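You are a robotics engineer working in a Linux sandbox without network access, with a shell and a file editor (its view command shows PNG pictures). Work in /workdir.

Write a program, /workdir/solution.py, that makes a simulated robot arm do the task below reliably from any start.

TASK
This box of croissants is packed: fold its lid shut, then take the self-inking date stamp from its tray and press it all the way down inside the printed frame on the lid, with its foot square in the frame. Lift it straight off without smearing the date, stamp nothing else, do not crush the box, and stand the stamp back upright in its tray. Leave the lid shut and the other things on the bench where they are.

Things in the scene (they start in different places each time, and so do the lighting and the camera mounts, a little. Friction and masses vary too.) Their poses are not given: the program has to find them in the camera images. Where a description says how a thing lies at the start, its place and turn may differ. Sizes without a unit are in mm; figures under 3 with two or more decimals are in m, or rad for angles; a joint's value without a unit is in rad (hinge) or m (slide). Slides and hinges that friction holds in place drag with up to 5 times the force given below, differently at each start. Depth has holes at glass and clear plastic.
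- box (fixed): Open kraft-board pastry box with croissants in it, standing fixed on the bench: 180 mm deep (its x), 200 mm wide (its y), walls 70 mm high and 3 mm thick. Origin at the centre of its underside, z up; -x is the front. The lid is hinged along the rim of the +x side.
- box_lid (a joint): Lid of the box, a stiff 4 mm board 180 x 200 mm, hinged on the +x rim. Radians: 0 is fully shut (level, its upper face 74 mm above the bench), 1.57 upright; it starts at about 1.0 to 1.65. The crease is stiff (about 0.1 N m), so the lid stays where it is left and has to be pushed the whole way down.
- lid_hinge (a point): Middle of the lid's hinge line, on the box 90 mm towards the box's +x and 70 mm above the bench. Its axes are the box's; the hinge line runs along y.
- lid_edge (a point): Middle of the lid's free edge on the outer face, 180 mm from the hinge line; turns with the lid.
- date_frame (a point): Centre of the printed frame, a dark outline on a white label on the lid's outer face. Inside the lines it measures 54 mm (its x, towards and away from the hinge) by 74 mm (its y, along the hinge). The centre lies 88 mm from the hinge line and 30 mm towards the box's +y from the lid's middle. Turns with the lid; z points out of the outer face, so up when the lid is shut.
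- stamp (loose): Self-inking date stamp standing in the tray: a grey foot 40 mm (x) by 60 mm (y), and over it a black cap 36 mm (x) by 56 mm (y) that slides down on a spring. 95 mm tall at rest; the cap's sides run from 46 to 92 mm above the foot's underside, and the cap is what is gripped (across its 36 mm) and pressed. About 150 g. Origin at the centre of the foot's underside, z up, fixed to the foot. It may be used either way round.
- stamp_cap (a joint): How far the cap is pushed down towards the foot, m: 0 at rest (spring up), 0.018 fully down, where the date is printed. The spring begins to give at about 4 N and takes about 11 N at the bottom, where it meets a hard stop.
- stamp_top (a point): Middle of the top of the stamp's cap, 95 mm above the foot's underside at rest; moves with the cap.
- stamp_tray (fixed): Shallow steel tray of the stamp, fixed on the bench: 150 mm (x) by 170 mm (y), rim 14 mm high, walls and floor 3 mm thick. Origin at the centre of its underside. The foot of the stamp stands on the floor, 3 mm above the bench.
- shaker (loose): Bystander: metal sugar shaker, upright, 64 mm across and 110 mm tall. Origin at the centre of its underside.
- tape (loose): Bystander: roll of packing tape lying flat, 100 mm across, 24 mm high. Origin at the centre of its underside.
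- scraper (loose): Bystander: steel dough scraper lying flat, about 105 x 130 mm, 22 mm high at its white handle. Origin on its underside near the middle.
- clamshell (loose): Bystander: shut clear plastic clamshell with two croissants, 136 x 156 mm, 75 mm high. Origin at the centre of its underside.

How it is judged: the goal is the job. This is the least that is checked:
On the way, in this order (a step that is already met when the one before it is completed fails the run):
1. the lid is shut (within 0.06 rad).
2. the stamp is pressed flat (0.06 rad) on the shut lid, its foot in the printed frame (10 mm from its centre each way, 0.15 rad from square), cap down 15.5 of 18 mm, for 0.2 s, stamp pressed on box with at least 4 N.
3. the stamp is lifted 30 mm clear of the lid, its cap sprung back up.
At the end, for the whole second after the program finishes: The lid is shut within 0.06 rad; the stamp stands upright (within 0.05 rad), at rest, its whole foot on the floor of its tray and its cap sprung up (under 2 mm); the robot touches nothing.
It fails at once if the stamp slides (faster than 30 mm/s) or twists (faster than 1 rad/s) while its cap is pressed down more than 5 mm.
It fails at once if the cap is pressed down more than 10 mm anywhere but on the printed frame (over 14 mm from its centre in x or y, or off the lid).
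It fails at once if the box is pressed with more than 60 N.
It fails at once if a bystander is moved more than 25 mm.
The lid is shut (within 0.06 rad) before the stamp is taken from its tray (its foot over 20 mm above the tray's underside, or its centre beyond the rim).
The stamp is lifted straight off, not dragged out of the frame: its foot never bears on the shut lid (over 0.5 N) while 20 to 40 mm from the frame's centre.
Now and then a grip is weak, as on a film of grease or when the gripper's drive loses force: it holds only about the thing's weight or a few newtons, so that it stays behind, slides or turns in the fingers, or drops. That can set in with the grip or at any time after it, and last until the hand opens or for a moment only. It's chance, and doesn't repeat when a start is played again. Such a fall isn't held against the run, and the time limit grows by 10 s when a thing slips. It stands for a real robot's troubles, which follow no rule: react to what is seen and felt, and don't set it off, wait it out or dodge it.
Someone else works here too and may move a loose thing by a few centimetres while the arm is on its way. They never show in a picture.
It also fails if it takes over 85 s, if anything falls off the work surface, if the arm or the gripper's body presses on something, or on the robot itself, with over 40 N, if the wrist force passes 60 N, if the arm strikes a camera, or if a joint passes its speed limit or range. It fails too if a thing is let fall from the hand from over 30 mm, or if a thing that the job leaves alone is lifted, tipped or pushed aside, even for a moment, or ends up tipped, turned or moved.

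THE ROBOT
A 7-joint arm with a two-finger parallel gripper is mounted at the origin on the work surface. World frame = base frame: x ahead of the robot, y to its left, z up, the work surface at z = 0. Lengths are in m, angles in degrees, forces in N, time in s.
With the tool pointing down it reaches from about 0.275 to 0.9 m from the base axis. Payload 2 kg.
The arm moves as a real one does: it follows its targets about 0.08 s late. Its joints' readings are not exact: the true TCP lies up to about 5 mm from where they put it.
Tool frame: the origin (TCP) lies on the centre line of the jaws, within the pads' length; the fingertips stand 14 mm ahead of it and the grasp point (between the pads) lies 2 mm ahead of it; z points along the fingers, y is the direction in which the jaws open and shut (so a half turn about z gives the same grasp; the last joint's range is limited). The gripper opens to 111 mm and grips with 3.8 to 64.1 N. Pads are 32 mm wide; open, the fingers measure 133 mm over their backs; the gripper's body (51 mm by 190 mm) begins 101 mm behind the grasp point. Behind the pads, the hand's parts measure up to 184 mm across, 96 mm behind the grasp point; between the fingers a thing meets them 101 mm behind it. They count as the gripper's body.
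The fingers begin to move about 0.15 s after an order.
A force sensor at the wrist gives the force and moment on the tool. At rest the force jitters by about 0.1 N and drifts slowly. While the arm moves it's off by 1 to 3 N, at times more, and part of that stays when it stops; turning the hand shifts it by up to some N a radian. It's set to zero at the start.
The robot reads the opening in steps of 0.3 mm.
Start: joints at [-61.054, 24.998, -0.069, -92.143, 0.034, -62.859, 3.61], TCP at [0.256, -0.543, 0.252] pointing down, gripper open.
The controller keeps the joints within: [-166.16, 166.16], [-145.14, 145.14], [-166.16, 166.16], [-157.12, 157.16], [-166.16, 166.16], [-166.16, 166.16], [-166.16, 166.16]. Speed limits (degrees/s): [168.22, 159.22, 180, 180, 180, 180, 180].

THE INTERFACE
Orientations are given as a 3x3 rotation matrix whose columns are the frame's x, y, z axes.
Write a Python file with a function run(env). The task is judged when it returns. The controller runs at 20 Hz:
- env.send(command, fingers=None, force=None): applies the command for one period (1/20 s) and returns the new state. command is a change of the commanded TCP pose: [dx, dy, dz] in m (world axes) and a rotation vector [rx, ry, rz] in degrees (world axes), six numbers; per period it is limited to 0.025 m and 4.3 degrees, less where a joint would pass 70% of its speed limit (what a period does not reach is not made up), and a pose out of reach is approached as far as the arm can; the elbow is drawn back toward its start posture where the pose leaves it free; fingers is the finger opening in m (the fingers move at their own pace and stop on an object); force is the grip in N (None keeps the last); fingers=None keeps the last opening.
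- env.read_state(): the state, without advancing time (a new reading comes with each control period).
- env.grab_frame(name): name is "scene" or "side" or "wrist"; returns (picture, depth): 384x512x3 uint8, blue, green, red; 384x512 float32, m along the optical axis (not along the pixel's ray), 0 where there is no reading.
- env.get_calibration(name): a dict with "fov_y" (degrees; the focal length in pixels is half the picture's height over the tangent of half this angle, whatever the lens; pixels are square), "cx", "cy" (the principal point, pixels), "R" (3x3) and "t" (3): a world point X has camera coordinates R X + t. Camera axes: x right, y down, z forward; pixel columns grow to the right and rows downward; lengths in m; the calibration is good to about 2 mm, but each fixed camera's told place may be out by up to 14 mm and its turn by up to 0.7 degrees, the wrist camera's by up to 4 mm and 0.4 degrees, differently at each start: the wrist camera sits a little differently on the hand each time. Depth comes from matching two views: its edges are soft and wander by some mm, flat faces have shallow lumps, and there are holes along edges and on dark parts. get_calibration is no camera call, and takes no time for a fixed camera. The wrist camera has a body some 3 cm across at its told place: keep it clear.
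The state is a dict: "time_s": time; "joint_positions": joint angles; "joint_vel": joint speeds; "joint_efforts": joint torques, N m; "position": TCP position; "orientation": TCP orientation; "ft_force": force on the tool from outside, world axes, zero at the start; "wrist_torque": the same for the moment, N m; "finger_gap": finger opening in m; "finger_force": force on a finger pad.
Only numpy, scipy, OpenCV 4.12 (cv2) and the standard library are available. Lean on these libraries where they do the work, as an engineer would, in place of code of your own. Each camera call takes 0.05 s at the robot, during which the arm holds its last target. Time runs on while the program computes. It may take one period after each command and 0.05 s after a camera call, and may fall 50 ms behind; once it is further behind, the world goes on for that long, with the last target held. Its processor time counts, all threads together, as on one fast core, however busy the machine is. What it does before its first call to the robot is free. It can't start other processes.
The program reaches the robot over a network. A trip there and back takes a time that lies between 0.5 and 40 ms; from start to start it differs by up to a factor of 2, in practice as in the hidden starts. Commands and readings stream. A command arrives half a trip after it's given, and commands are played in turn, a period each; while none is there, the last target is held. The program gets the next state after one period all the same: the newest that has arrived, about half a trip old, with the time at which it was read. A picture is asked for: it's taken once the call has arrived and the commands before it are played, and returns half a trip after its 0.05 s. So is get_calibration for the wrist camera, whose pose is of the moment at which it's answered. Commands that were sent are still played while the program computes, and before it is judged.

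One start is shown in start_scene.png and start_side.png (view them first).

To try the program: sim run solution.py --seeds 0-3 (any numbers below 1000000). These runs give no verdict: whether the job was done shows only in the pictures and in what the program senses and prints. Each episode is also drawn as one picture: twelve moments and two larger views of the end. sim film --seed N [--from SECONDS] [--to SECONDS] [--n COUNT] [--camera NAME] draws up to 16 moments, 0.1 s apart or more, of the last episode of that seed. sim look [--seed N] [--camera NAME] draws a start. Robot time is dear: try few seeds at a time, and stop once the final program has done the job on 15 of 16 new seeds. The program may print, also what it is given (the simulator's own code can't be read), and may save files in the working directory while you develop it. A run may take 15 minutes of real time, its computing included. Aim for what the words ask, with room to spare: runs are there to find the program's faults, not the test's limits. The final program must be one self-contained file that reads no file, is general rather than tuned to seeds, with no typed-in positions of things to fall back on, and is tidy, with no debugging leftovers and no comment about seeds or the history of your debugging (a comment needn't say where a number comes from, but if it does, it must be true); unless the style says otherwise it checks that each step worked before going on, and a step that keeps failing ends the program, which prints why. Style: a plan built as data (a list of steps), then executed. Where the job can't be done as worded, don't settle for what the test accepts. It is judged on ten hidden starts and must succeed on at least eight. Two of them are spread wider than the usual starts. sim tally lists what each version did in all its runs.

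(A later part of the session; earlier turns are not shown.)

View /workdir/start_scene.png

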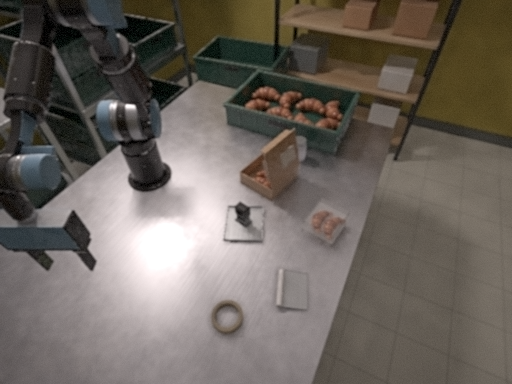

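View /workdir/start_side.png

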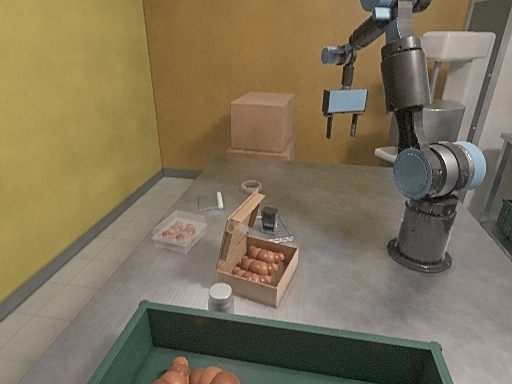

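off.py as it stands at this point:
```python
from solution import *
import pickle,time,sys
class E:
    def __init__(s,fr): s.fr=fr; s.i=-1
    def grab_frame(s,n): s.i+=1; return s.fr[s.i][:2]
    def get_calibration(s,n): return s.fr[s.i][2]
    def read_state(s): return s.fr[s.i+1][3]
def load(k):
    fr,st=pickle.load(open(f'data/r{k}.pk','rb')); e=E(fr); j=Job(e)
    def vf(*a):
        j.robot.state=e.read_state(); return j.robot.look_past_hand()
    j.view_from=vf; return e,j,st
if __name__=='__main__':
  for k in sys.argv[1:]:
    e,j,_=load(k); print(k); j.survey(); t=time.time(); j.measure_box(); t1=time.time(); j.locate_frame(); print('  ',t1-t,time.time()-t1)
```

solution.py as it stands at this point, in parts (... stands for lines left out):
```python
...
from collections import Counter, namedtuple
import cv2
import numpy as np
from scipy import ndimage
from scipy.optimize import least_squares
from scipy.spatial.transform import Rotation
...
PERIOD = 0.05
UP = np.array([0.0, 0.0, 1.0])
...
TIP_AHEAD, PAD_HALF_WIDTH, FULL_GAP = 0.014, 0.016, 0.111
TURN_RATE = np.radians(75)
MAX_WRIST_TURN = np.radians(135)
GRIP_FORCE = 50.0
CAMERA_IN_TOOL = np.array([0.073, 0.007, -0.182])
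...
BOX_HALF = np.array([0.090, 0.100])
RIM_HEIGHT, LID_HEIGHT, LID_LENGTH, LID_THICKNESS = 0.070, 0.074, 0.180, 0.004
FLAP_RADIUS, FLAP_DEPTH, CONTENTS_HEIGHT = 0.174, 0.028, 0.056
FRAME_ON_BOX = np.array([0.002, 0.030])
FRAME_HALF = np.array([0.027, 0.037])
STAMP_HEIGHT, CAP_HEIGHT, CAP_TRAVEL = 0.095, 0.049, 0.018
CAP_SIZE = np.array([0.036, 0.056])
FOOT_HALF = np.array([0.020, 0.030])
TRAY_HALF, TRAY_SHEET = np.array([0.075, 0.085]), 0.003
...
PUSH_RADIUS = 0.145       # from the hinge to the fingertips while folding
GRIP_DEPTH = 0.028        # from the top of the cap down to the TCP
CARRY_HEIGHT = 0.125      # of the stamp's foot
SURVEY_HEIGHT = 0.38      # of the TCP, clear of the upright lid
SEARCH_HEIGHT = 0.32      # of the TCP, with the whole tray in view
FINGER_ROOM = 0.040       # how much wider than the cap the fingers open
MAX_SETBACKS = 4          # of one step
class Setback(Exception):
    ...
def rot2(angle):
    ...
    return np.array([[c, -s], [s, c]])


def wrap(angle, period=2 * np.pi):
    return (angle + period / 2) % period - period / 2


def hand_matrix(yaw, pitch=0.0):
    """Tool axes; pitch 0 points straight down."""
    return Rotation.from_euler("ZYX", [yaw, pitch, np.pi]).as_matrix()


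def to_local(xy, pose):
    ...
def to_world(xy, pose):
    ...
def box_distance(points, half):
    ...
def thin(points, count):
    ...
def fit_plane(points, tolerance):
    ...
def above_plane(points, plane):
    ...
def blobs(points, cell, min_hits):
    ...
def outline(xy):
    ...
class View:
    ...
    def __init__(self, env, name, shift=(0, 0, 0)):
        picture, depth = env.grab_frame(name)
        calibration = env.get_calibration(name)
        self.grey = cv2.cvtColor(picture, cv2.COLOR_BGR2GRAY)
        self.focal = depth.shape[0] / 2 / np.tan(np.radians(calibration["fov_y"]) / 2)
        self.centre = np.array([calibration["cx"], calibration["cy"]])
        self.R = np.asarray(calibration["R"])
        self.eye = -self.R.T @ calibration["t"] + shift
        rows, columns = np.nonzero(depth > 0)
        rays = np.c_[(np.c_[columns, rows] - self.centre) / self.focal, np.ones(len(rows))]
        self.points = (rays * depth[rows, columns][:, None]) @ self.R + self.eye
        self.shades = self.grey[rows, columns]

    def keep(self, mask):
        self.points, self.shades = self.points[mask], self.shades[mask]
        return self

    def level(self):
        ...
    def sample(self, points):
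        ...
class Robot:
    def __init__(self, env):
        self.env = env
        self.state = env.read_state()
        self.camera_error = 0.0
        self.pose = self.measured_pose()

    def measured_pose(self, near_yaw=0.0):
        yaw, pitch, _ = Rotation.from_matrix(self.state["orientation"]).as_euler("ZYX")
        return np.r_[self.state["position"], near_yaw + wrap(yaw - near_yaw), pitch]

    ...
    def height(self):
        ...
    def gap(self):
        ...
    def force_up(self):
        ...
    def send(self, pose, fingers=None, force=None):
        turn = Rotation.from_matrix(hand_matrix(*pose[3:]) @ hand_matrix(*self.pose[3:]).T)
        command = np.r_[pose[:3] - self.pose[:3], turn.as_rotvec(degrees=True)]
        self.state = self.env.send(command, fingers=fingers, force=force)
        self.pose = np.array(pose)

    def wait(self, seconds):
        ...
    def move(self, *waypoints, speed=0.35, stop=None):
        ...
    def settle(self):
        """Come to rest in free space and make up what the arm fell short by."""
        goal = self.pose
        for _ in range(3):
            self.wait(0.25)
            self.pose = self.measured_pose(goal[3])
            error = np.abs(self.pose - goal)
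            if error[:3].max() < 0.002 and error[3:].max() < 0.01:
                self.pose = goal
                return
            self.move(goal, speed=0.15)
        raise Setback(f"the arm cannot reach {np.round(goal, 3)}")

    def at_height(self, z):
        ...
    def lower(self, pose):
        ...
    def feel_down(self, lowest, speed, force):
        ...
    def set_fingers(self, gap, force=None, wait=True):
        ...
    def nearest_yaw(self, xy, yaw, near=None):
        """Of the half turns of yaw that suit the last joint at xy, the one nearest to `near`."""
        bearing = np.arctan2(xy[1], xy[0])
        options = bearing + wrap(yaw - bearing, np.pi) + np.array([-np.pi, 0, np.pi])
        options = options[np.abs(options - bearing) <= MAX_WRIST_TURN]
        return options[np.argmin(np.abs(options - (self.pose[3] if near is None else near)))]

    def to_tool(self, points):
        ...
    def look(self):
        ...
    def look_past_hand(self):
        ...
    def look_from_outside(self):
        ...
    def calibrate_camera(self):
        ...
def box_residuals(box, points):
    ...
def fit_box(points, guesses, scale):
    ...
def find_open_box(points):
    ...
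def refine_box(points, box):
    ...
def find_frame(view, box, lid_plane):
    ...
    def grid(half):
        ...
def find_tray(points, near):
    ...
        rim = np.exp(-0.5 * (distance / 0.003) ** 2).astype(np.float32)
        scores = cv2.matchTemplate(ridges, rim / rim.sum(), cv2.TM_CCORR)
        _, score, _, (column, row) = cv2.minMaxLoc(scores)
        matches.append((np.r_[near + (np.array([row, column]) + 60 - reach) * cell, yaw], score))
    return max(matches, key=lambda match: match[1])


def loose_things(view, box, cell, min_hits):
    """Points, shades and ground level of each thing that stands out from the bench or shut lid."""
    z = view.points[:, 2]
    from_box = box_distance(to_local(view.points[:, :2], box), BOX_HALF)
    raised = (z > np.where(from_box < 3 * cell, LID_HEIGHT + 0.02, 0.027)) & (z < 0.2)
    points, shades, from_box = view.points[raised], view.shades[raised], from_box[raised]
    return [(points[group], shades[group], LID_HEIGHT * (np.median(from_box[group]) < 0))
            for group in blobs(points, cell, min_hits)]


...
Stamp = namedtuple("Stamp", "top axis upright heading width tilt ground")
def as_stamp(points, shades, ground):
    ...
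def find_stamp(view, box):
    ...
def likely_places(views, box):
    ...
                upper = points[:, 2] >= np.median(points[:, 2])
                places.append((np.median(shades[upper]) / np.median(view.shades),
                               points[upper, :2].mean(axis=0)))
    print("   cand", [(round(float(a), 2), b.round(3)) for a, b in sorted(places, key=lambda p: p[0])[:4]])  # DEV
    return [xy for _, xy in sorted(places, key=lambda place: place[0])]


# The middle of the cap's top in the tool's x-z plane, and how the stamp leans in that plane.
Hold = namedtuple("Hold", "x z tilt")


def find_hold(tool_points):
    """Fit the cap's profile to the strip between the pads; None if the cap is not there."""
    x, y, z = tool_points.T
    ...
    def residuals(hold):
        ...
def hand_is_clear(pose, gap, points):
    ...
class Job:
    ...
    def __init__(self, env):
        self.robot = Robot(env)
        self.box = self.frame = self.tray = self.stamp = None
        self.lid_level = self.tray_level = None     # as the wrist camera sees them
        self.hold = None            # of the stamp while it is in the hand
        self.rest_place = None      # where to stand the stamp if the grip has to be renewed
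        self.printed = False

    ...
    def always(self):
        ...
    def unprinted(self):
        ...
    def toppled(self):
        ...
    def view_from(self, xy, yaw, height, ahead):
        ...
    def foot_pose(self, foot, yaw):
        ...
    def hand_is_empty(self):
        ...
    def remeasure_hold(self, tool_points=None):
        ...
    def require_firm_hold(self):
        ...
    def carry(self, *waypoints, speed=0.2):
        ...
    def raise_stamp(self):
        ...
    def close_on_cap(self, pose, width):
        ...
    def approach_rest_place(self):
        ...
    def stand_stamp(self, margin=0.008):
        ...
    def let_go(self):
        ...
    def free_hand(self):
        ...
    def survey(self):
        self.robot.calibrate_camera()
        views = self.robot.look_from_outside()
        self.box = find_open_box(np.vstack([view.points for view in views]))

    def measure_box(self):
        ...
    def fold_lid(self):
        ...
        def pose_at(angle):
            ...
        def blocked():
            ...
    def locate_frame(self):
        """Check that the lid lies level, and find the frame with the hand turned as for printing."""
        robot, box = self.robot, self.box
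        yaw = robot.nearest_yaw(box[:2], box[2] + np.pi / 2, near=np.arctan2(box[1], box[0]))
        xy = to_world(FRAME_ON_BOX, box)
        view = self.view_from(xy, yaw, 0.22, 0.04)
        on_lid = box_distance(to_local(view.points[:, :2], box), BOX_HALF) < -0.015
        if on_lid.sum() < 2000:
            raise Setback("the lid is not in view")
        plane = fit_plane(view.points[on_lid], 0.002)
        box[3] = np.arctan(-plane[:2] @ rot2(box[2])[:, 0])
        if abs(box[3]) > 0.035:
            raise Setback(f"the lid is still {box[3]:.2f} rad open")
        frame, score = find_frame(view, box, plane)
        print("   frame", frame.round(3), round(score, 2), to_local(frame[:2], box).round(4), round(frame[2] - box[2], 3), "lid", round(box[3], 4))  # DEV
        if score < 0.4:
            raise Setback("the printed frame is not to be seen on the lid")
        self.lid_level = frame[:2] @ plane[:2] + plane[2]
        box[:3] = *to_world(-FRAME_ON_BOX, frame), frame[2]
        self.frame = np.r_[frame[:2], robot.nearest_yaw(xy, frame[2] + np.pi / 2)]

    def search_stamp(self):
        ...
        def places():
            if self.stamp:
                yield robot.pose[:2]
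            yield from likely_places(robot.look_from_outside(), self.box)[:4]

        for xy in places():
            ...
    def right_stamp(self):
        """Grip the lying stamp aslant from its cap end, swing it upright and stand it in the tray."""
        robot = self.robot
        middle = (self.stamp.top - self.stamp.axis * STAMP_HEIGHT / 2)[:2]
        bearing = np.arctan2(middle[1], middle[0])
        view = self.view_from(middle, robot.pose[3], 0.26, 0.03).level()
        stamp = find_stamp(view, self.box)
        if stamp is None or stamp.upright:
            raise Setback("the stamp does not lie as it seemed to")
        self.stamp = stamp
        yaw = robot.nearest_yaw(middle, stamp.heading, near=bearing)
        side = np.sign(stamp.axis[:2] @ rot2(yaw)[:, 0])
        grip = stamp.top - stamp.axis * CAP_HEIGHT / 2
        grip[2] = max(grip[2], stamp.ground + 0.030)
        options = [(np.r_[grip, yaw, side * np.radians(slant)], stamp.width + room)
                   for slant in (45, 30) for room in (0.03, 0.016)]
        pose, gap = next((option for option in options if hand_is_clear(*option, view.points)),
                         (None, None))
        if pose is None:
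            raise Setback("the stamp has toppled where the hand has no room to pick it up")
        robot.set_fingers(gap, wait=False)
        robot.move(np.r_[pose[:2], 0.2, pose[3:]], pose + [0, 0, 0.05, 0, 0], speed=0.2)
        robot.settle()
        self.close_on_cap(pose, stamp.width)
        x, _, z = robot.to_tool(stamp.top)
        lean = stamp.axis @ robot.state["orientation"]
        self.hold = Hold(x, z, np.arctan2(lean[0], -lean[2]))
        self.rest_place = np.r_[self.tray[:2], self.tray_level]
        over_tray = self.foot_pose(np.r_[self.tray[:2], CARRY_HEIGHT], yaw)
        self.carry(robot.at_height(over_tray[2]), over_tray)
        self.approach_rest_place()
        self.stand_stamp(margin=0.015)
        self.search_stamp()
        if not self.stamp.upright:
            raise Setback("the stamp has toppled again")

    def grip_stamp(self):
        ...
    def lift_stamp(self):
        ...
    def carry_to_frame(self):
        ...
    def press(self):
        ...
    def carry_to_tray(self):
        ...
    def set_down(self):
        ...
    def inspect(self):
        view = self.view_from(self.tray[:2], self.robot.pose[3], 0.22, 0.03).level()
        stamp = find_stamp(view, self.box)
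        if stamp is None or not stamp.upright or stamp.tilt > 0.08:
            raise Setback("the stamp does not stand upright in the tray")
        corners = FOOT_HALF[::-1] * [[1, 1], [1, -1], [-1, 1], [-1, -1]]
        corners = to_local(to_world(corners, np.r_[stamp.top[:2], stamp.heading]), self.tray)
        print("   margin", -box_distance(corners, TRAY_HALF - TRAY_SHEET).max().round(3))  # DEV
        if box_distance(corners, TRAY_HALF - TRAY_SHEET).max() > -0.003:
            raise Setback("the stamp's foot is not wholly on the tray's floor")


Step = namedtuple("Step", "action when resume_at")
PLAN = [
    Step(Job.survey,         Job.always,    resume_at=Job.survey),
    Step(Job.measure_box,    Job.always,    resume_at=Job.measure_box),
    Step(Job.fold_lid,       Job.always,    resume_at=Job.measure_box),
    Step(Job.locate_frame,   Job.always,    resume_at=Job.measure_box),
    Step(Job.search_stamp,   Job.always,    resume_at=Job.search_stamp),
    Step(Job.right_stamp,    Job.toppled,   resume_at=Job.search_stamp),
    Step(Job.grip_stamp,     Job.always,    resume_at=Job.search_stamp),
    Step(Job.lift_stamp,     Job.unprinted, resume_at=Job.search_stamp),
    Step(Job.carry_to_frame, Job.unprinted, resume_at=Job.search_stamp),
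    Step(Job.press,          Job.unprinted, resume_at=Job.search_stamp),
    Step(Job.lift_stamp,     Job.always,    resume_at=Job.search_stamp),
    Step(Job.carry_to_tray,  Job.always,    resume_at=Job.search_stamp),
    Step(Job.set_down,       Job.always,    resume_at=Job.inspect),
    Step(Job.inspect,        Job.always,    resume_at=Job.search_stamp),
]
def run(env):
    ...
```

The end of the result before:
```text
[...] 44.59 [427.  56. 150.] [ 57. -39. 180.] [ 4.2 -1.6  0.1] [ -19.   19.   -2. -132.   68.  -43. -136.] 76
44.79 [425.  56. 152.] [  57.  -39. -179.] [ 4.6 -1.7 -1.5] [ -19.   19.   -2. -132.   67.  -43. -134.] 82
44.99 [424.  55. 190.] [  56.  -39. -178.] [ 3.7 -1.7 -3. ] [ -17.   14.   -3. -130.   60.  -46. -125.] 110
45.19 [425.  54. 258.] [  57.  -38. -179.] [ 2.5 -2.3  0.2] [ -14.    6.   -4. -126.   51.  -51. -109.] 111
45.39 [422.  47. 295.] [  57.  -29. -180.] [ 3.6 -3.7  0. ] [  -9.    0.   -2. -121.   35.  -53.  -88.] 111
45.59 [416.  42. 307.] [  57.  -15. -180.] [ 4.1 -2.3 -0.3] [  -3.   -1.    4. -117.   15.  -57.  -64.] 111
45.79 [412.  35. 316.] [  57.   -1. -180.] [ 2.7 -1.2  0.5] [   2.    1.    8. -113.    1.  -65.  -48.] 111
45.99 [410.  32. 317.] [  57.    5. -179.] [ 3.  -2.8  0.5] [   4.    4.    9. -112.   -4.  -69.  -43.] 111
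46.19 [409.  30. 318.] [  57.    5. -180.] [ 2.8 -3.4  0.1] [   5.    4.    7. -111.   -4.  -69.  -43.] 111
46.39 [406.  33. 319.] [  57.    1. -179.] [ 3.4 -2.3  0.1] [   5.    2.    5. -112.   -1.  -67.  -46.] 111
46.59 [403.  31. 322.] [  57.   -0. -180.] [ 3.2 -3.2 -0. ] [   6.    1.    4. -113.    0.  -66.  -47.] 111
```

```bash
cd /workdir; python3 - <<'E'
s=open('solution.py').read()
s=s.replace("        self.shades = self.grey[rows, columns]","        self.colours = picture[rows, columns]")
s=s.replace("self.points, self.shades = self.points[mask], self.shades[mask]","self.points, self.colours = self.points[mask], self.colours[mask]")
a=s.index("def loose_things"); b=s.index("# The middle of the cap's top in the tool")
s=s[:a]+'''Thing = namedtuple("Thing", "points shades ground")


def grey_things(view, box, cell, min_hits):
    """The black or grey things that stand out from the bench or the shut lid (their ground)."""
    z = view.points[:, 2]
    from_box = box_distance(to_local(view.points[:, :2], box), BOX_HALF)
    raised = (z > 0.02 + LID_HEIGHT * (from_box < 2.5 * cell)) & (z < 0.2)
    points, colours, from_box = view.points[raised], view.colours[raised], from_box[raised]
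    for group in blobs(points, cell, min_hits):
        colour = np.median(colours[group], axis=0)
        if DBG: DBG(points[group], colour, view)  # DEV
        if np.ptp(colour) < 0.35 * colour.max() + 4:
            yield Thing(points[group], colours[group].mean(axis=1),
                        LID_HEIGHT * (np.median(from_box[group]) < 0))


DBG = None  # DEV
# top: middle of the cap's top; axis: from foot to cap; heading: of the long side seen from above;
# width: of the cap across that side; ground: level of the bench or lid beneath.
Stamp = namedtuple("Stamp", "top axis upright heading width ground")


def as_stamp(thing):
    """The stamp, standing or lying, if the thing's upper face is one of its faces; else None."""
    points, shades, ground = thing
    plane = fit_plane(points[points[:, 2] > np.percentile(points[:, 2], 85) - 0.012], 0.002)
    pieces = np.flatnonzero(np.abs(above_plane(points, plane)) < 0.007)
    groups = blobs(points[pieces], 0.003, 2)
    if not groups:
        return None
    face = pieces[np.concatenate(groups)]
    xy, size, heading = outline(points[face, :2])
    centre = np.r_[xy, xy @ plane[:2] + plane[2]]
    normal = np.r_[-plane[:2], 1] / np.hypot(1, np.linalg.norm(plane[:2]))
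    height = centre[2] - ground
    print("   thing", centre.round(4), size.round(4), round(np.arccos(normal[2]), 3), round(np.degrees(heading), 1), round(np.median(shades[face])))  # DEV
    if np.abs(size - CAP_SIZE).max() < 0.010 and abs(height - STAMP_HEIGHT) < 0.011:
        return Stamp(centre, normal, True, heading, CAP_SIZE[0], ground)
    for width, thickness in (CAP_SIZE, CAP_SIZE[::-1]):
        if (np.abs(size - [width, STAMP_HEIGHT]).max() < 0.011
                and -0.008 < height - thickness < 0.018):
            along = rot2(heading)[:, 0]
            ahead = (points[face, :2] - xy) @ along > 0
            darkness = 1 / (shades[face] + 10)
            if darkness[ahead].sum() < darkness[~ahead].sum():
                along = -along                  # the cap is the fuller, darker end
            axis = np.r_[along, along @ plane[:2]] / np.hypot(1, along @ plane[:2])
            top = centre - normal * thickness / 2 + axis * STAMP_HEIGHT / 2
            return Stamp(top, axis, False, heading, width, ground)
    return None


def find_stamp(view, box):
    return next(filter(None, map(as_stamp, grey_things(view, box, 0.003, 3))), None)


def likely_places(views, box):
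    """Where the fixed cameras see things of the stamp's size, darkest first."""
    sightings = []
    for view in views:
        for points, shades, ground in grey_things(view, box, 0.008, 2):
            upper = points[:, 2] >= np.median(points[:, 2])
            xy, size, _ = outline(points[upper, :2])
            height = np.percentile(points[:, 2], 95) - ground
            if size[1] < 0.13 and 0.028 < height < STAMP_HEIGHT + 0.02:
                sightings.append((np.median(shades[upper]) / np.median(view.colours), xy))
    places = []
    for _, xy in sorted(sightings, key=lambda sighting: sighting[0]):
        if all(np.linalg.norm(xy - place) > 0.06 for place in places):
            places.append(xy)
    print("   cand", [(round(float(a), 2), b.round(3).tolist()) for a, b in sorted(sightings, key=lambda p: p[0])[:6]])  # DEV
    return places


'''+s[b:]
s=s.replace("stamp.tilt > 0.08","stamp.axis[2] < np.cos(0.08)")
# orientation belief
s=s.replace("""        self.pose = self.measured_pose()

    def measured_pose(self, near_yaw=0.0):
        yaw, pitch, _ = Rotation.from_matrix(self.state["orientation"]).as_euler("ZYX")
        return np.r_[self.state["position"], near_yaw + wrap(yaw - near_yaw), pitch]
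""","""        self.adopt_measured_pose(0.0)

    def adopt_measured_pose(self, near_yaw):
        \"\"\"Take the readings as the pose from which the next commands count.\"\"\"
        self.axes = np.asarray(self.state["orientation"])
        yaw, pitch, _ = Rotation.from_matrix(self.axes).as_euler("ZYX")
        self.pose = np.r_[self.state["position"], near_yaw + wrap(yaw - near_yaw), pitch]
""")
s=s.replace("""        turn = Rotation.from_matrix(hand_matrix(*pose[3:]) @ hand_matrix(*self.pose[3:]).T)
        command = np.r_[pose[:3] - self.pose[:3], turn.as_rotvec(degrees=True)]
        self.state = self.env.send(command, fingers=fingers, force=force)
        self.pose = np.array(pose)
""","""        axes = hand_matrix(*pose[3:])
        turn = Rotation.from_matrix(axes @ self.axes.T).as_rotvec(degrees=True)
        self.state = self.env.send(np.r_[pose[:3] - self.pose[:3], turn], fingers=fingers, force=force)
        self.pose, self.axes = np.array(pose), axes
""")
s=s.replace("""            self.pose = self.measured_pose(goal[3])
            error = np.abs(self.pose - goal)
            if error[:3].max() < 0.002 and error[3:].max() < 0.01:
                self.pose = goal
                return
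""","""            turn = Rotation.from_matrix(self.axes.T @ self.state["orientation"]).magnitude()
            if np.abs(self.state["position"] - goal[:3]).max() < 0.002 and turn < 0.01:
                return
            self.adopt_measured_pose(goal[3])
""")
s=s.replace("""        over_tray = self.foot_pose(np.r_[self.tray[:2], CARRY_HEIGHT], yaw)
        self.carry(robot.at_height(over_tray[2]), over_tray)
""","""        # The hand now leans the other way: outwards or to the side, never towards the base.
        yaw = bearing_of(self.tray) + (np.copysign(np.pi / 2, yaw - bearing) if side > 0 else 0)
        over_tray = self.foot_pose(np.r_[self.tray[:2], CARRY_HEIGHT], yaw)
        self.carry(robot.at_height(over_tray[2]), over_tray)
        robot.settle()
""")
s=s.replace("def hand_matrix(","def bearing_of(xy):\n    return np.arctan2(xy[1], xy[0])\n\n\ndef hand_matrix(")
s=s.replace("bearing = np.arctan2(xy[1], xy[0])","bearing = bearing_of(xy)").replace("bearing = np.arctan2(middle[1], middle[0])","bearing = bearing_of(middle)").replace("near=np.arctan2(box[1], box[0])","near=bearing_of(box)")
s=s.replace("""        views = self.robot.look_from_outside()
        self.box = find_open_box(np.vstack([view.points for view in views]))""","""        self.first_views = self.robot.look_from_outside()
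        self.box = find_open_box(np.vstack([view.points for view in self.first_views]))""")
s=s.replace("self.box = self.frame = self.tray = self.stamp = None","self.first_views = []       # from the fixed cameras, with the arm out of the way\n        self.box = self.frame = self.tray = self.stamp = None")
s=s.replace("""            if self.stamp:
                yield robot.pose[:2]
            yield from likely_places(robot.look_from_outside(), self.box)[:4]
""","""            if self.stamp:
                yield robot.pose[:2]
            views = robot.look_from_outside() + ([] if self.stamp else self.first_views)
            yield from likely_places(views, self.box)[:3]
""")
open('solution.py','w').write(s)
E
cat > off2.py <<'E'
from off import *
import solution,io,contextlib
for k in sys.argv[1:]:
    e,j,_=load(k)
    with contextlib.redirect_stdout(io.StringIO()):
        j.survey(); j.measure_box(); j.locate_frame()
    def dbg(p,c,v):
        if np.ptp(p[:,0])<0.2 and len(p)>60: S.append((round(float(np.ptp(c)/c.max()),2),int(c.max()),p.mean(0).round(2).tolist()))
    solution.DBG=dbg; S=[]
    print(k); t=time.time(); likely_places(j.robot.look_from_outside()+j.first_views,j.box); print('  ',round(time.time()-t,2),sorted(S)[:14])
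E
python3 off2.py 2 3 4 5 6 7 8 9 10 11 12
```

```text
2
   cand [(0.45, [0.542, -0.048]), (0.53, [0.532, -0.044]), (0.57, [0.54, -0.047]), (0.57, [0.578, 0.43]), (0.63, [0.533, -0.048])]
   0.07 [(0.07, 67, [0.55, -0.05, 0.07]), (0.08, 39, [0.53, -0.04, 0.06]), (0.1, 58, [0.55, -0.06, 0.07]), (0.1, 60, [0.43, 0.5, 0.07]), (0.1, 67, [0.25, 0.51, 0.07]), (0.11, 35, [0.53, -0.04, 0.06]), (0.13, 103, [0.57, 0.42, 0.08]), (0.16, 49, [0.64, 0.5, 0.08]), (0.2, 140, [0.55, -0.41, 0.02]), (0.22, 125, [0.55, -0.42, 0.02]), (0.35, 98, [0.58, 0.35, 0.16]), (0.36, 96, [0.63, 0.19, 0.15]), (0.51, 110, [0.25, 0.79, 0.05]), (0.53, 106, [0.57, 0.6, 0.07])]
3
   cand [(0.46, [0.544, 0.172]), (0.51, [0.543, 0.174]), (0.65, [0.558, 0.175]), (0.66, [0.561, 0.169]), (0.94, [0.561, 0.434]), (0.94, [0.562, 0.433])]
   0.08 [(0.05, 133, [0.57, 0.42, 0.07]), (0.05, 135, [0.56, 0.42, 0.07]), (0.1, 121, [0.57, 0.44, 0.1]), (0.11, 178, [0.73, -0.24, 0.02]), (0.13, 70, [0.56, 0.19, 0.07]), (0.14, 69, [0.55, 0.16, 0.07]), (0.14, 71, [0.56, 0.19, 0.07]), (0.14, 72, [0.55, 0.16, 0.07]), (0.25, 137, [0.59, -0.42, 0.02]), (0.25, 137, [0.6, -0.43, 0.02]), (0.33, 105, [0.58, -0.12, 0.15]), (0.37, 109, [0.6, -0.11, 0.15]), (0.46, 135, [0.38, 0.65, 0.07]), (0.47, 134, [0.38, 0.65, 0.07])]
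4
   cand [(0.3, [0.63, 0.059]), (0.31, [0.628, 0.067]), (0.41, [0.626, 0.071]), (0.43, [0.631, 0.061]), (0.67, [0.659, 0.421]), (0.78, [0.659, 0.418])]
   0.07 [(0.09, 102, [0.66, 0.41, 0.07]), (0.09, 104, [0.66, 0.41, 0.07]), (0.11, 95, [0.65, 0.44, 0.1]), (0.11, 96, [0.65, 0.44, 0.1]), (0.12, 119, [0.76, -0.28, 0.02]), (0.13, 30, [0.63, 0.08, 0.06]), (0.14, 42, [0.63, 0.05, 0.07]), (0.14, 50, [0.63, 0.05, 0.07]), (0.17, 36, [0.62, 0.08, 0.07]), (0.23, 120, [0.61, -0.48, 0.02]), (0.24, 122, [0.61, -0.48, 0.02]), (0.25, 79, [0.62, -0.3, 0.15]), (0.35, 120, [0.6, -0.33, 0.15]), (0.42, 76, [0.61, -0.19, 0.15])]
5
   cand [(0.4, [0.508, -0.086]), (0.43, [0.489, -0.086]), (0.54, [0.509, -0.089]), (0.9, [0.644, 0.364]), (0.95, [0.641, 0.367]), (1.01, [0.644, 0.381])]
   0.08 [(0.01, 134, [0.64, 0.39, 0.08]), (0.02, 131, [0.64, 0.39, 0.08]), (0.03, 140, [0.65, 0.36, 0.07]), (0.03, 142, [0.65, 0.35, 0.07]), (0.07, 54, [0.51, -0.09, 0.07]), (0.08, 65, [0.51, -0.09, 0.07]), (0.09, 64, [0.29, 0.5, 0.08]), (0.21, 142, [0.61, -0.42, 0.02]), (0.22, 107, [0.48, 0.18, 0.15]), (0.22, 138, [0.63, -0.45, 0.02]), (0.23, 137, [0.63, -0.48, 0.02]), (0.34, 148, [0.48, 0.2, 0.15]), (0.44, 134, [0.38, 0.63, 0.07]), (0.45, 132, [0.39, 0.63, 0.07])]
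6
   cand [(0.4, [0.485, -0.239]), (0.45, [0.485, -0.237]), (0.55, [0.474, -0.22]), (0.63, [0.476, -0.227]), (0.84, [0.657, 0.431]), (0.89, [0.661, 0.426])]
   0.06 [(0.06, 71, [0.48, -0.22, 0.06]), (0.07, 69, [0.48, -0.22, 0.06]), (0.07, 148, [0.66, 0.42, 0.07]), (0.08, 144, [0.66, 0.42, 0.07]), (0.11, 214, [0.71, -0.27, 0.02]), (0.12, 65, [0.49, -0.25, 0.07]), (0.13, 71, [0.49, -0.24, 0.07]), (0.23, 177, [0.6, -0.42, 0.02]), (0.23, 177, [0.6, -0.42, 0.02]), (0.3, 189, [0.61, 0.08, 0.15]), (0.34, 142, [0.59, 0.2, 0.15]), (0.44, 169, [0.38, 0.63, 0.07]), (0.48, 164, [0.24, 0.66, 0.06]), (0.49, 162, [0.57, 0.6, 0.07])]
7
   cand [(0.25, [0.59, 0.154]), (0.29, [0.586, 0.144]), (0.47, [0.596, 0.157]), (0.55, [0.686, 0.374]), (0.57, [0.598, 0.153]), (0.71, [0.685, 0.368])]
   0.06 [(0.08, 142, [0.69, 0.39, 0.08]), (0.08, 143, [0.69, 0.39, 0.08]), (0.11, 84, [0.69, 0.36, 0.07]), (0.11, 91, [0.69, 0.36, 0.07]), (0.14, 31, [0.59, 0.15, 0.07]), (0.14, 35, [0.59, 0.14, 0.07]), (0.14, 59, [0.6, 0.16, 0.07]), (0.14, 69, [0.6, 0.16, 0.07]), (0.25, 102, [0.55, -0.46, 0.02]), (0.25, 104, [0.55, -0.45, 0.02]), (0.3, 63, [0.59, -0.27, 0.15]), (0.33, 174, [0.61, -0.27, 0.15]), (0.5, 87, [0.38, 0.63, 0.07]), (0.5, 88, [0.38, 0.63, 0.07])]
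8
   cand [(0.48, [0.426, -0.174]), (0.5, [0.434, -0.176]), (0.51, [0.425, -0.172]), (0.52, [0.48, 0.503]), (0.55, [0.44, -0.176]), (0.81, [0.63, 0.422])]
   0.07 [(0.05, 77, [0.47, 0.5, 0.04]), (0.05, 129, [0.62, 0.44, 0.1]), (0.06, 141, [0.63, 0.41, 0.07]), (0.07, 73, [0.27, 0.51, 0.07]), (0.07, 136, [0.62, 0.44, 0.1]), (0.08, 74, [0.67, 0.51, 0.08]), (0.08, 138, [0.62, 0.41, 0.07]), (0.09, 73, [0.43, -0.18, 0.07]), (0.1, 61, [0.44, -0.17, 0.06]), (0.1, 64, [0.44, -0.17, 0.06]), (0.1, 72, [0.43, -0.18, 0.07]), (0.22, 166, [0.58, -0.39, 0.02]), (0.22, 166, [0.58, -0.39, 0.02]), (0.34, 178, [0.63, 0.09, 0.15])]
9
   cand [(0.33, [0.54, 0.19]), (0.33, [0.543, 0.188]), (0.5, [0.508, 0.181]), (0.52, [0.508, 0.187]), (0.73, [0.676, 0.398]), (0.74, [0.672, 0.408])]
   0.06 [(0.04, 101, [0.68, 0.39, 0.07]), (0.04, 104, [0.68, 0.38, 0.08]), (0.08, 95, [0.64, 0.41, 0.09]), (0.08, 103, [0.65, 0.4, 0.09]), (0.09, 44, [0.54, 0.18, 0.07]), (0.09, 47, [0.54, 0.18, 0.07]), (0.12, 49, [0.51, 0.2, 0.07]), (0.14, 50, [0.51, 0.2, 0.07]), (0.22, 113, [0.59, -0.42, 0.02]), (0.22, 123, [0.59, -0.42, 0.02]), (0.23, 94, [0.53, -0.04, 0.15]), (0.32, 81, [0.57, -0.09, 0.15]), (0.46, 95, [0.4, 0.62, 0.07]), (0.47, 87, [0.4, 0.62, 0.07])]
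10
   cand [(0.37, [0.439, -0.286]), (0.41, [0.438, -0.287]), (0.64, [0.453, -0.284]), (0.89, [0.695, 0.431]), (0.9, [0.692, 0.428]), (1.18, [0.702, 0.437])]
   0.06 [(0.07, 67, [0.25, 0.51, 0.08]), (0.1, 89, [0.7, 0.45, 0.1]), (0.11, 141, [0.7, 0.42, 0.07]), (0.11, 150, [0.69, 0.42, 0.07]), (0.12, 60, [0.44, -0.29, 0.07]), (0.12, 167, [0.74, -0.2, 0.02]), (0.13, 55, [0.45, -0.29, 0.08]), (0.16, 56, [0.46, -0.27, 0.06]), (0.24, 127, [0.58, 0.18, 0.15]), (0.25, 132, [0.54, -0.43, 0.02]), (0.25, 138, [0.53, -0.43, 0.02]), (0.4, 122, [0.56, 0.34, 0.16]), (0.45, 135, [0.38, 0.64, 0.07]), (0.51, 104, [0.24, 0.67, 0.06])]
11
   cand [(0.73, [0.44, 0.103]), (0.74, [0.438, 0.11]), (0.79, [0.65, 0.449]), (0.96, [0.448, 0.108])]
   0.07 [(0.03, 143, [0.65, 0.44, 0.07]), (0.06, 150, [0.45, 0.1, 0.07]), (0.09, 85, [0.44, 0.12, 0.07]), (0.09, 86, [0.44, 0.12, 0.07]), (0.11, 143, [0.61, -0.22, 0.15]), (0.16, 146, [0.53, -0.38, 0.02]), (0.17, 138, [0.54, -0.38, 0.02]), (0.35, 150, [0.6, -0.21, 0.15]), (0.41, 147, [0.39, 0.65, 0.07]), (0.42, 147, [0.4, 0.65, 0.07]), (0.45, 121, [0.25, 0.67, 0.06]), (0.46, 123, [0.27, 0.81, 0.06]), (0.47, 129, [0.37, 0.77, 0.06]), (0.49, 148, [0.58, 0.61, 0.07])]
12
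   cand [(0.3, [0.462, 0.085]), (0.34, [0.457, 0.093]), (0.55, [0.482, 0.106]), (0.62, [0.479, 0.102]), (0.78, [0.535, 0.356]), (0.92, [0.534, 0.361])]
   0.07 [(0.07, 108, [0.55, 0.39, 0.08]), (0.09, 85, [0.54, 0.35, 0.07]), (0.09, 112, [0.56, 0.39, 0.08]), (0.1, 89, [0.54, 0.35, 0.07]), (0.12, 41, [0.46, 0.08, 0.07]), (0.14, 64, [0.48, 0.12, 0.07]), (0.15, 36, [0.46, 0.08, 0.07]), (0.17, 52, [0.48, 0.12, 0.07]), (0.26, 34, [0.22, 0.87, 0.09]), (0.27, 89, [0.56, -0.46, 0.02]), (0.27, 106, [0.57, -0.47, 0.02]), (0.39, 87, [0.46, -0.18, 0.15]), (0.45, 65, [0.41, -0.28, 0.15]), (0.52, 93, [0.37, 0.62, 0.07])]
```

```bash
cd /workdir; sed -i 's/np.ptp(colour) < 0.35 \* colour.max() + 4/np.ptp(colour) < 0.3 * colour.max() + 4/' solution.py
cat > off3.py <<'E'
from off import *
import io,contextlib
for k,idx in ((11,(7,8,9,10,11,15,16,17,18,30)),(12,(7,8,9,13,14,15,18,19,20,21,22,25,26,27,28,29,30,31,32,35,36,37))):
    e,j,_=load(k)
    with contextlib.redirect_stdout(io.StringIO()):
        j.survey(); j.measure_box(); j.locate_frame()
    for i in idx:
        e.i=i-1; v=j.view_from()
        if j.robot.height>0.2: v.level()
        with contextlib.redirect_stdout(io.StringIO()): s=find_stamp(v,j.box)
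        print(k,i,s and (s.top.round(3),s.axis.round(2),s.upright,s.width))
E
python3 off3.py
(cat solution.py rec.py topple.py; echo "OFF,TURN=0.012,0") > ta.py
(cat solution.py rec.py topple.py; echo "OFF,TURN=0.008,np.pi/2") > tb.py
sim run tb.py --seeds 11-12 | grep -v "hold"
```

```text
11 7 None
11 8 None
11 9 (array([0.439, 0.095, 0.098]), array([0.02, 0.02, 1.  ]), True, np.float64(0.036))
11 10 (array([0.438, 0.1  , 0.093]), array([-0.01, -0.01,  1.  ]), True, np.float64(0.036))
11 11 (array([0.439, 0.101, 0.093]), array([-0.  , -0.01,  1.  ]), True, np.float64(0.036))
11 15 (array([0.581, 0.058, 0.028]), array([0.57, 0.82, 0.01]), False, np.float64(0.036))
11 16 (array([0.582, 0.06 , 0.028]), array([0.54, 0.84, 0.01]), False, np.float64(0.036))
11 17 (array([0.427, 0.054, 0.098]), array([-0.01,  0.01,  1.  ]), True, np.float64(0.036))
11 18 (array([0.43 , 0.059, 0.094]), array([-0.01, -0.01,  1.  ]), True, np.float64(0.036))
11 30 (array([0.422, 0.058, 0.098]), array([-0.  , -0.01,  1.  ]), True, np.float64(0.036))
12 7 (array([0.469, 0.11 , 0.098]), array([-0.02, -0.01,  1.  ]), True, np.float64(0.036))
12 8 (array([0.468, 0.11 , 0.094]), array([-0.  , -0.01,  1.  ]), True, np.float64(0.036))
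12 9 (array([0.468, 0.11 , 0.094]), array([ 0.  , -0.01,  1.  ]), True, np.float64(0.036))
12 13 (array([ 0.454, -0.009,  0.018]), array([0.87, 0.5 , 0.01]), False, np.float64(0.056))
12 14 (array([ 0.453, -0.005,  0.017]), array([ 0.84,  0.53, -0.03]), False, np.float64(0.056))
12 15 (array([ 0.455, -0.008,  0.018]), array([ 0.86,  0.5 , -0.02]), False, np.float64(0.056))
12 18 (array([ 0.455, -0.006,  0.018]), array([ 0.86,  0.51, -0.02]), False, np.float64(0.056))
12 19 None
12 20 None
12 21 None
12 22 None
12 25 (array([ 0.459, -0.009,  0.018]), array([ 0.84,  0.55, -0.02]), False, np.float64(0.056))
12 26 None
12 27 None
12 28 None
12 29 None
12 30 None
12 31 None
12 32 None
12 35 (array([ 0.459, -0.011,  0.018]), array([ 0.84,  0.54, -0.02]), False, np.float64(0.056))
12 36 None
12 37 None
seed 11: ran (63.98 s, 0.57 s of it while the program computed)
  peaks (forces smoothed over 0.04 s; joint_speed as a share of its limit): {'wrist_N': 20.31, 'joint_speed': 0.69}
  printed:
      0.0 s  survey
      0.0 s  measure_box
       box [ 0.366 -0.241 -0.339  1.169] [ 0.363 -0.246 -0.333  1.189] 0.96
      2.0 s  fold_lid
       lid felt 0.0721
      8.8 s  locate_frame
       frame [ 0.378 -0.221 -0.333] 0.82 [0.006  0.0285] 0.0 lid -0.0067
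     10.8 s  search_stamp
       cand [(0.3, [0.462, 0.085]), (0.33, [0.461, 0.087]), (0.55, [0.482, 0.106]), (0.6, [0.481, 0.105]), (0.67, [0.532, 0.362]), (0.92, [0.534, 0.361])]
       thing [0.4681 0.1004 0.0978] [0.0331 0.052 ] 0.011 80.0 39
       tray [0.466 0.112 2.775] 0.0019 [-0.006  0.01 ]
     13.2 s  grip_stamp
       thing [0.4669 0.1026 0.0941] [0.0337 0.0555] 0.015 79.7 39
       thing [0.4655 0.1023 0.0937] [0.0346 0.0564] 0.014 80.2 39
     17.4 s  lift_stamp
     19.2 s  _topple
             _topple did not work: injected drop
     23.2 s  search_stamp
       thing [ 0.4004 -0.0688  0.0367] [0.0593 0.0945] 0.027 59.7 35
     23.9 s  right_stamp
       thing [ 0.4025 -0.0677  0.0367] [0.058  0.0951] 0.029 60.5 38
       down 0.0 True
       thing [0.4706 0.1124 0.0979] [0.0335 0.0525] 0.01 13.8 34
     38.8 s  grip_stamp
       thing [0.4632 0.1174 0.0936] [0.0344 0.0556] 0.01 12.6 56
       thing [0.4634 0.1167 0.0935] [0.034 0.055] 0.012 11.9 57
       thing [0.4627 0.1179 0.0936] [0.035  0.0562] 0.01 13.1 70
     43.9 s  lift_stamp
     45.7 s  _topple
     48.1 s  press
       press -0.0001 depth 0.018 force 20.8
     52.9 s  lift_stamp
     54.4 s  carry_to_tray
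     56.7 s  set_down
       down -0.0002 True
     61.7 s  inspect
       thing [0.4675 0.1135 0.0977] [0.0328 0.0532] 0.006 70.7 39
       margin 0.05
     62.5 s  done: lid shut, date printed, stamp in its tray.
    rec 13
seed 12: ran (69.16 s, 0.58 s of it while the program computed)
  peaks (forces smoothed over 0.04 s; joint_speed as a share of its limit): {'wrist_N': 19.99, 'joint_speed': 0.7}
  printed:
      0.0 s  survey
      0.0 s  measure_box
       box [ 0.573  0.225 -0.194  1.175] [ 0.569  0.218 -0.223  1.175] 0.86
      4.2 s  fold_lid
       lid felt 0.0714
     11.2 s  locate_frame
       frame [ 0.577  0.245 -0.223] 0.88 [0.002  0.0275] 0.0 lid -0.005
     13.2 s  search_stamp
       cand [(0.16, [0.585, -0.073]), (0.22, [0.59, -0.067]), (0.38, [0.604, -0.082]), (0.4, [0.602, -0.08]), (1.15, [0.633, 0.374]), (1.16, [0.629, 0.382])]
       thing [ 0.6006 -0.0805  0.0977] [0.0331 0.0548] 0.015 40.0 45
       tray [ 0.597 -0.034  2.775] 0.0019 [-0.02   0.042]
     15.6 s  grip_stamp
       thing [ 0.5988 -0.0804  0.0972] [0.034  0.0554] 0.013 40.6 48
       thing [ 0.5979 -0.0804  0.097 ] [0.0347 0.0542] 0.015 40.3 48
     19.7 s  lift_stamp
     21.9 s  _topple
             _topple did not work: injected drop
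     26.2 s  search_stamp
       thing [0.5058 0.0356 0.0443] [0.0608 0.0953] 0.161 84.1 44
     27.4 s  right_stamp
       thing [0.5057 0.0364 0.0443] [0.0607 0.0942] 0.155 85.3 40
       down -0.0041 True
       thing [ 0.5963 -0.0334  0.0977] [0.0341 0.0536] 0.017 96.2 28
     44.4 s  grip_stamp
       thing [ 0.5954 -0.0338  0.0974] [0.0341 0.0556] 0.014 98.1 54
       thing [ 0.5949 -0.0336  0.097 ] [0.0348 0.056 ] 0.014 95.8 59
     48.8 s  lift_stamp
     51.0 s  _topple
     53.4 s  press
       press 0.0001 depth 0.0181 force 17.5
     58.6 s  lift_stamp
     60.0 s  carry_to_tray
     62.0 s  set_down
       down 0.0006 True
     67.0 s  inspect
       thing [ 0.5974 -0.0363  0.0976] [0.0348 0.0531] 0.011 76.1 45
       margin 0.047
     67.7 s  done: lid shut, date printed, stamp in its tray.
    rec 14
seed 11 drawn, picture: /workdir/pics/film_15_11.png
seed 12 drawn, picture: /workdir/pics/film_15_12.png
2 run
```

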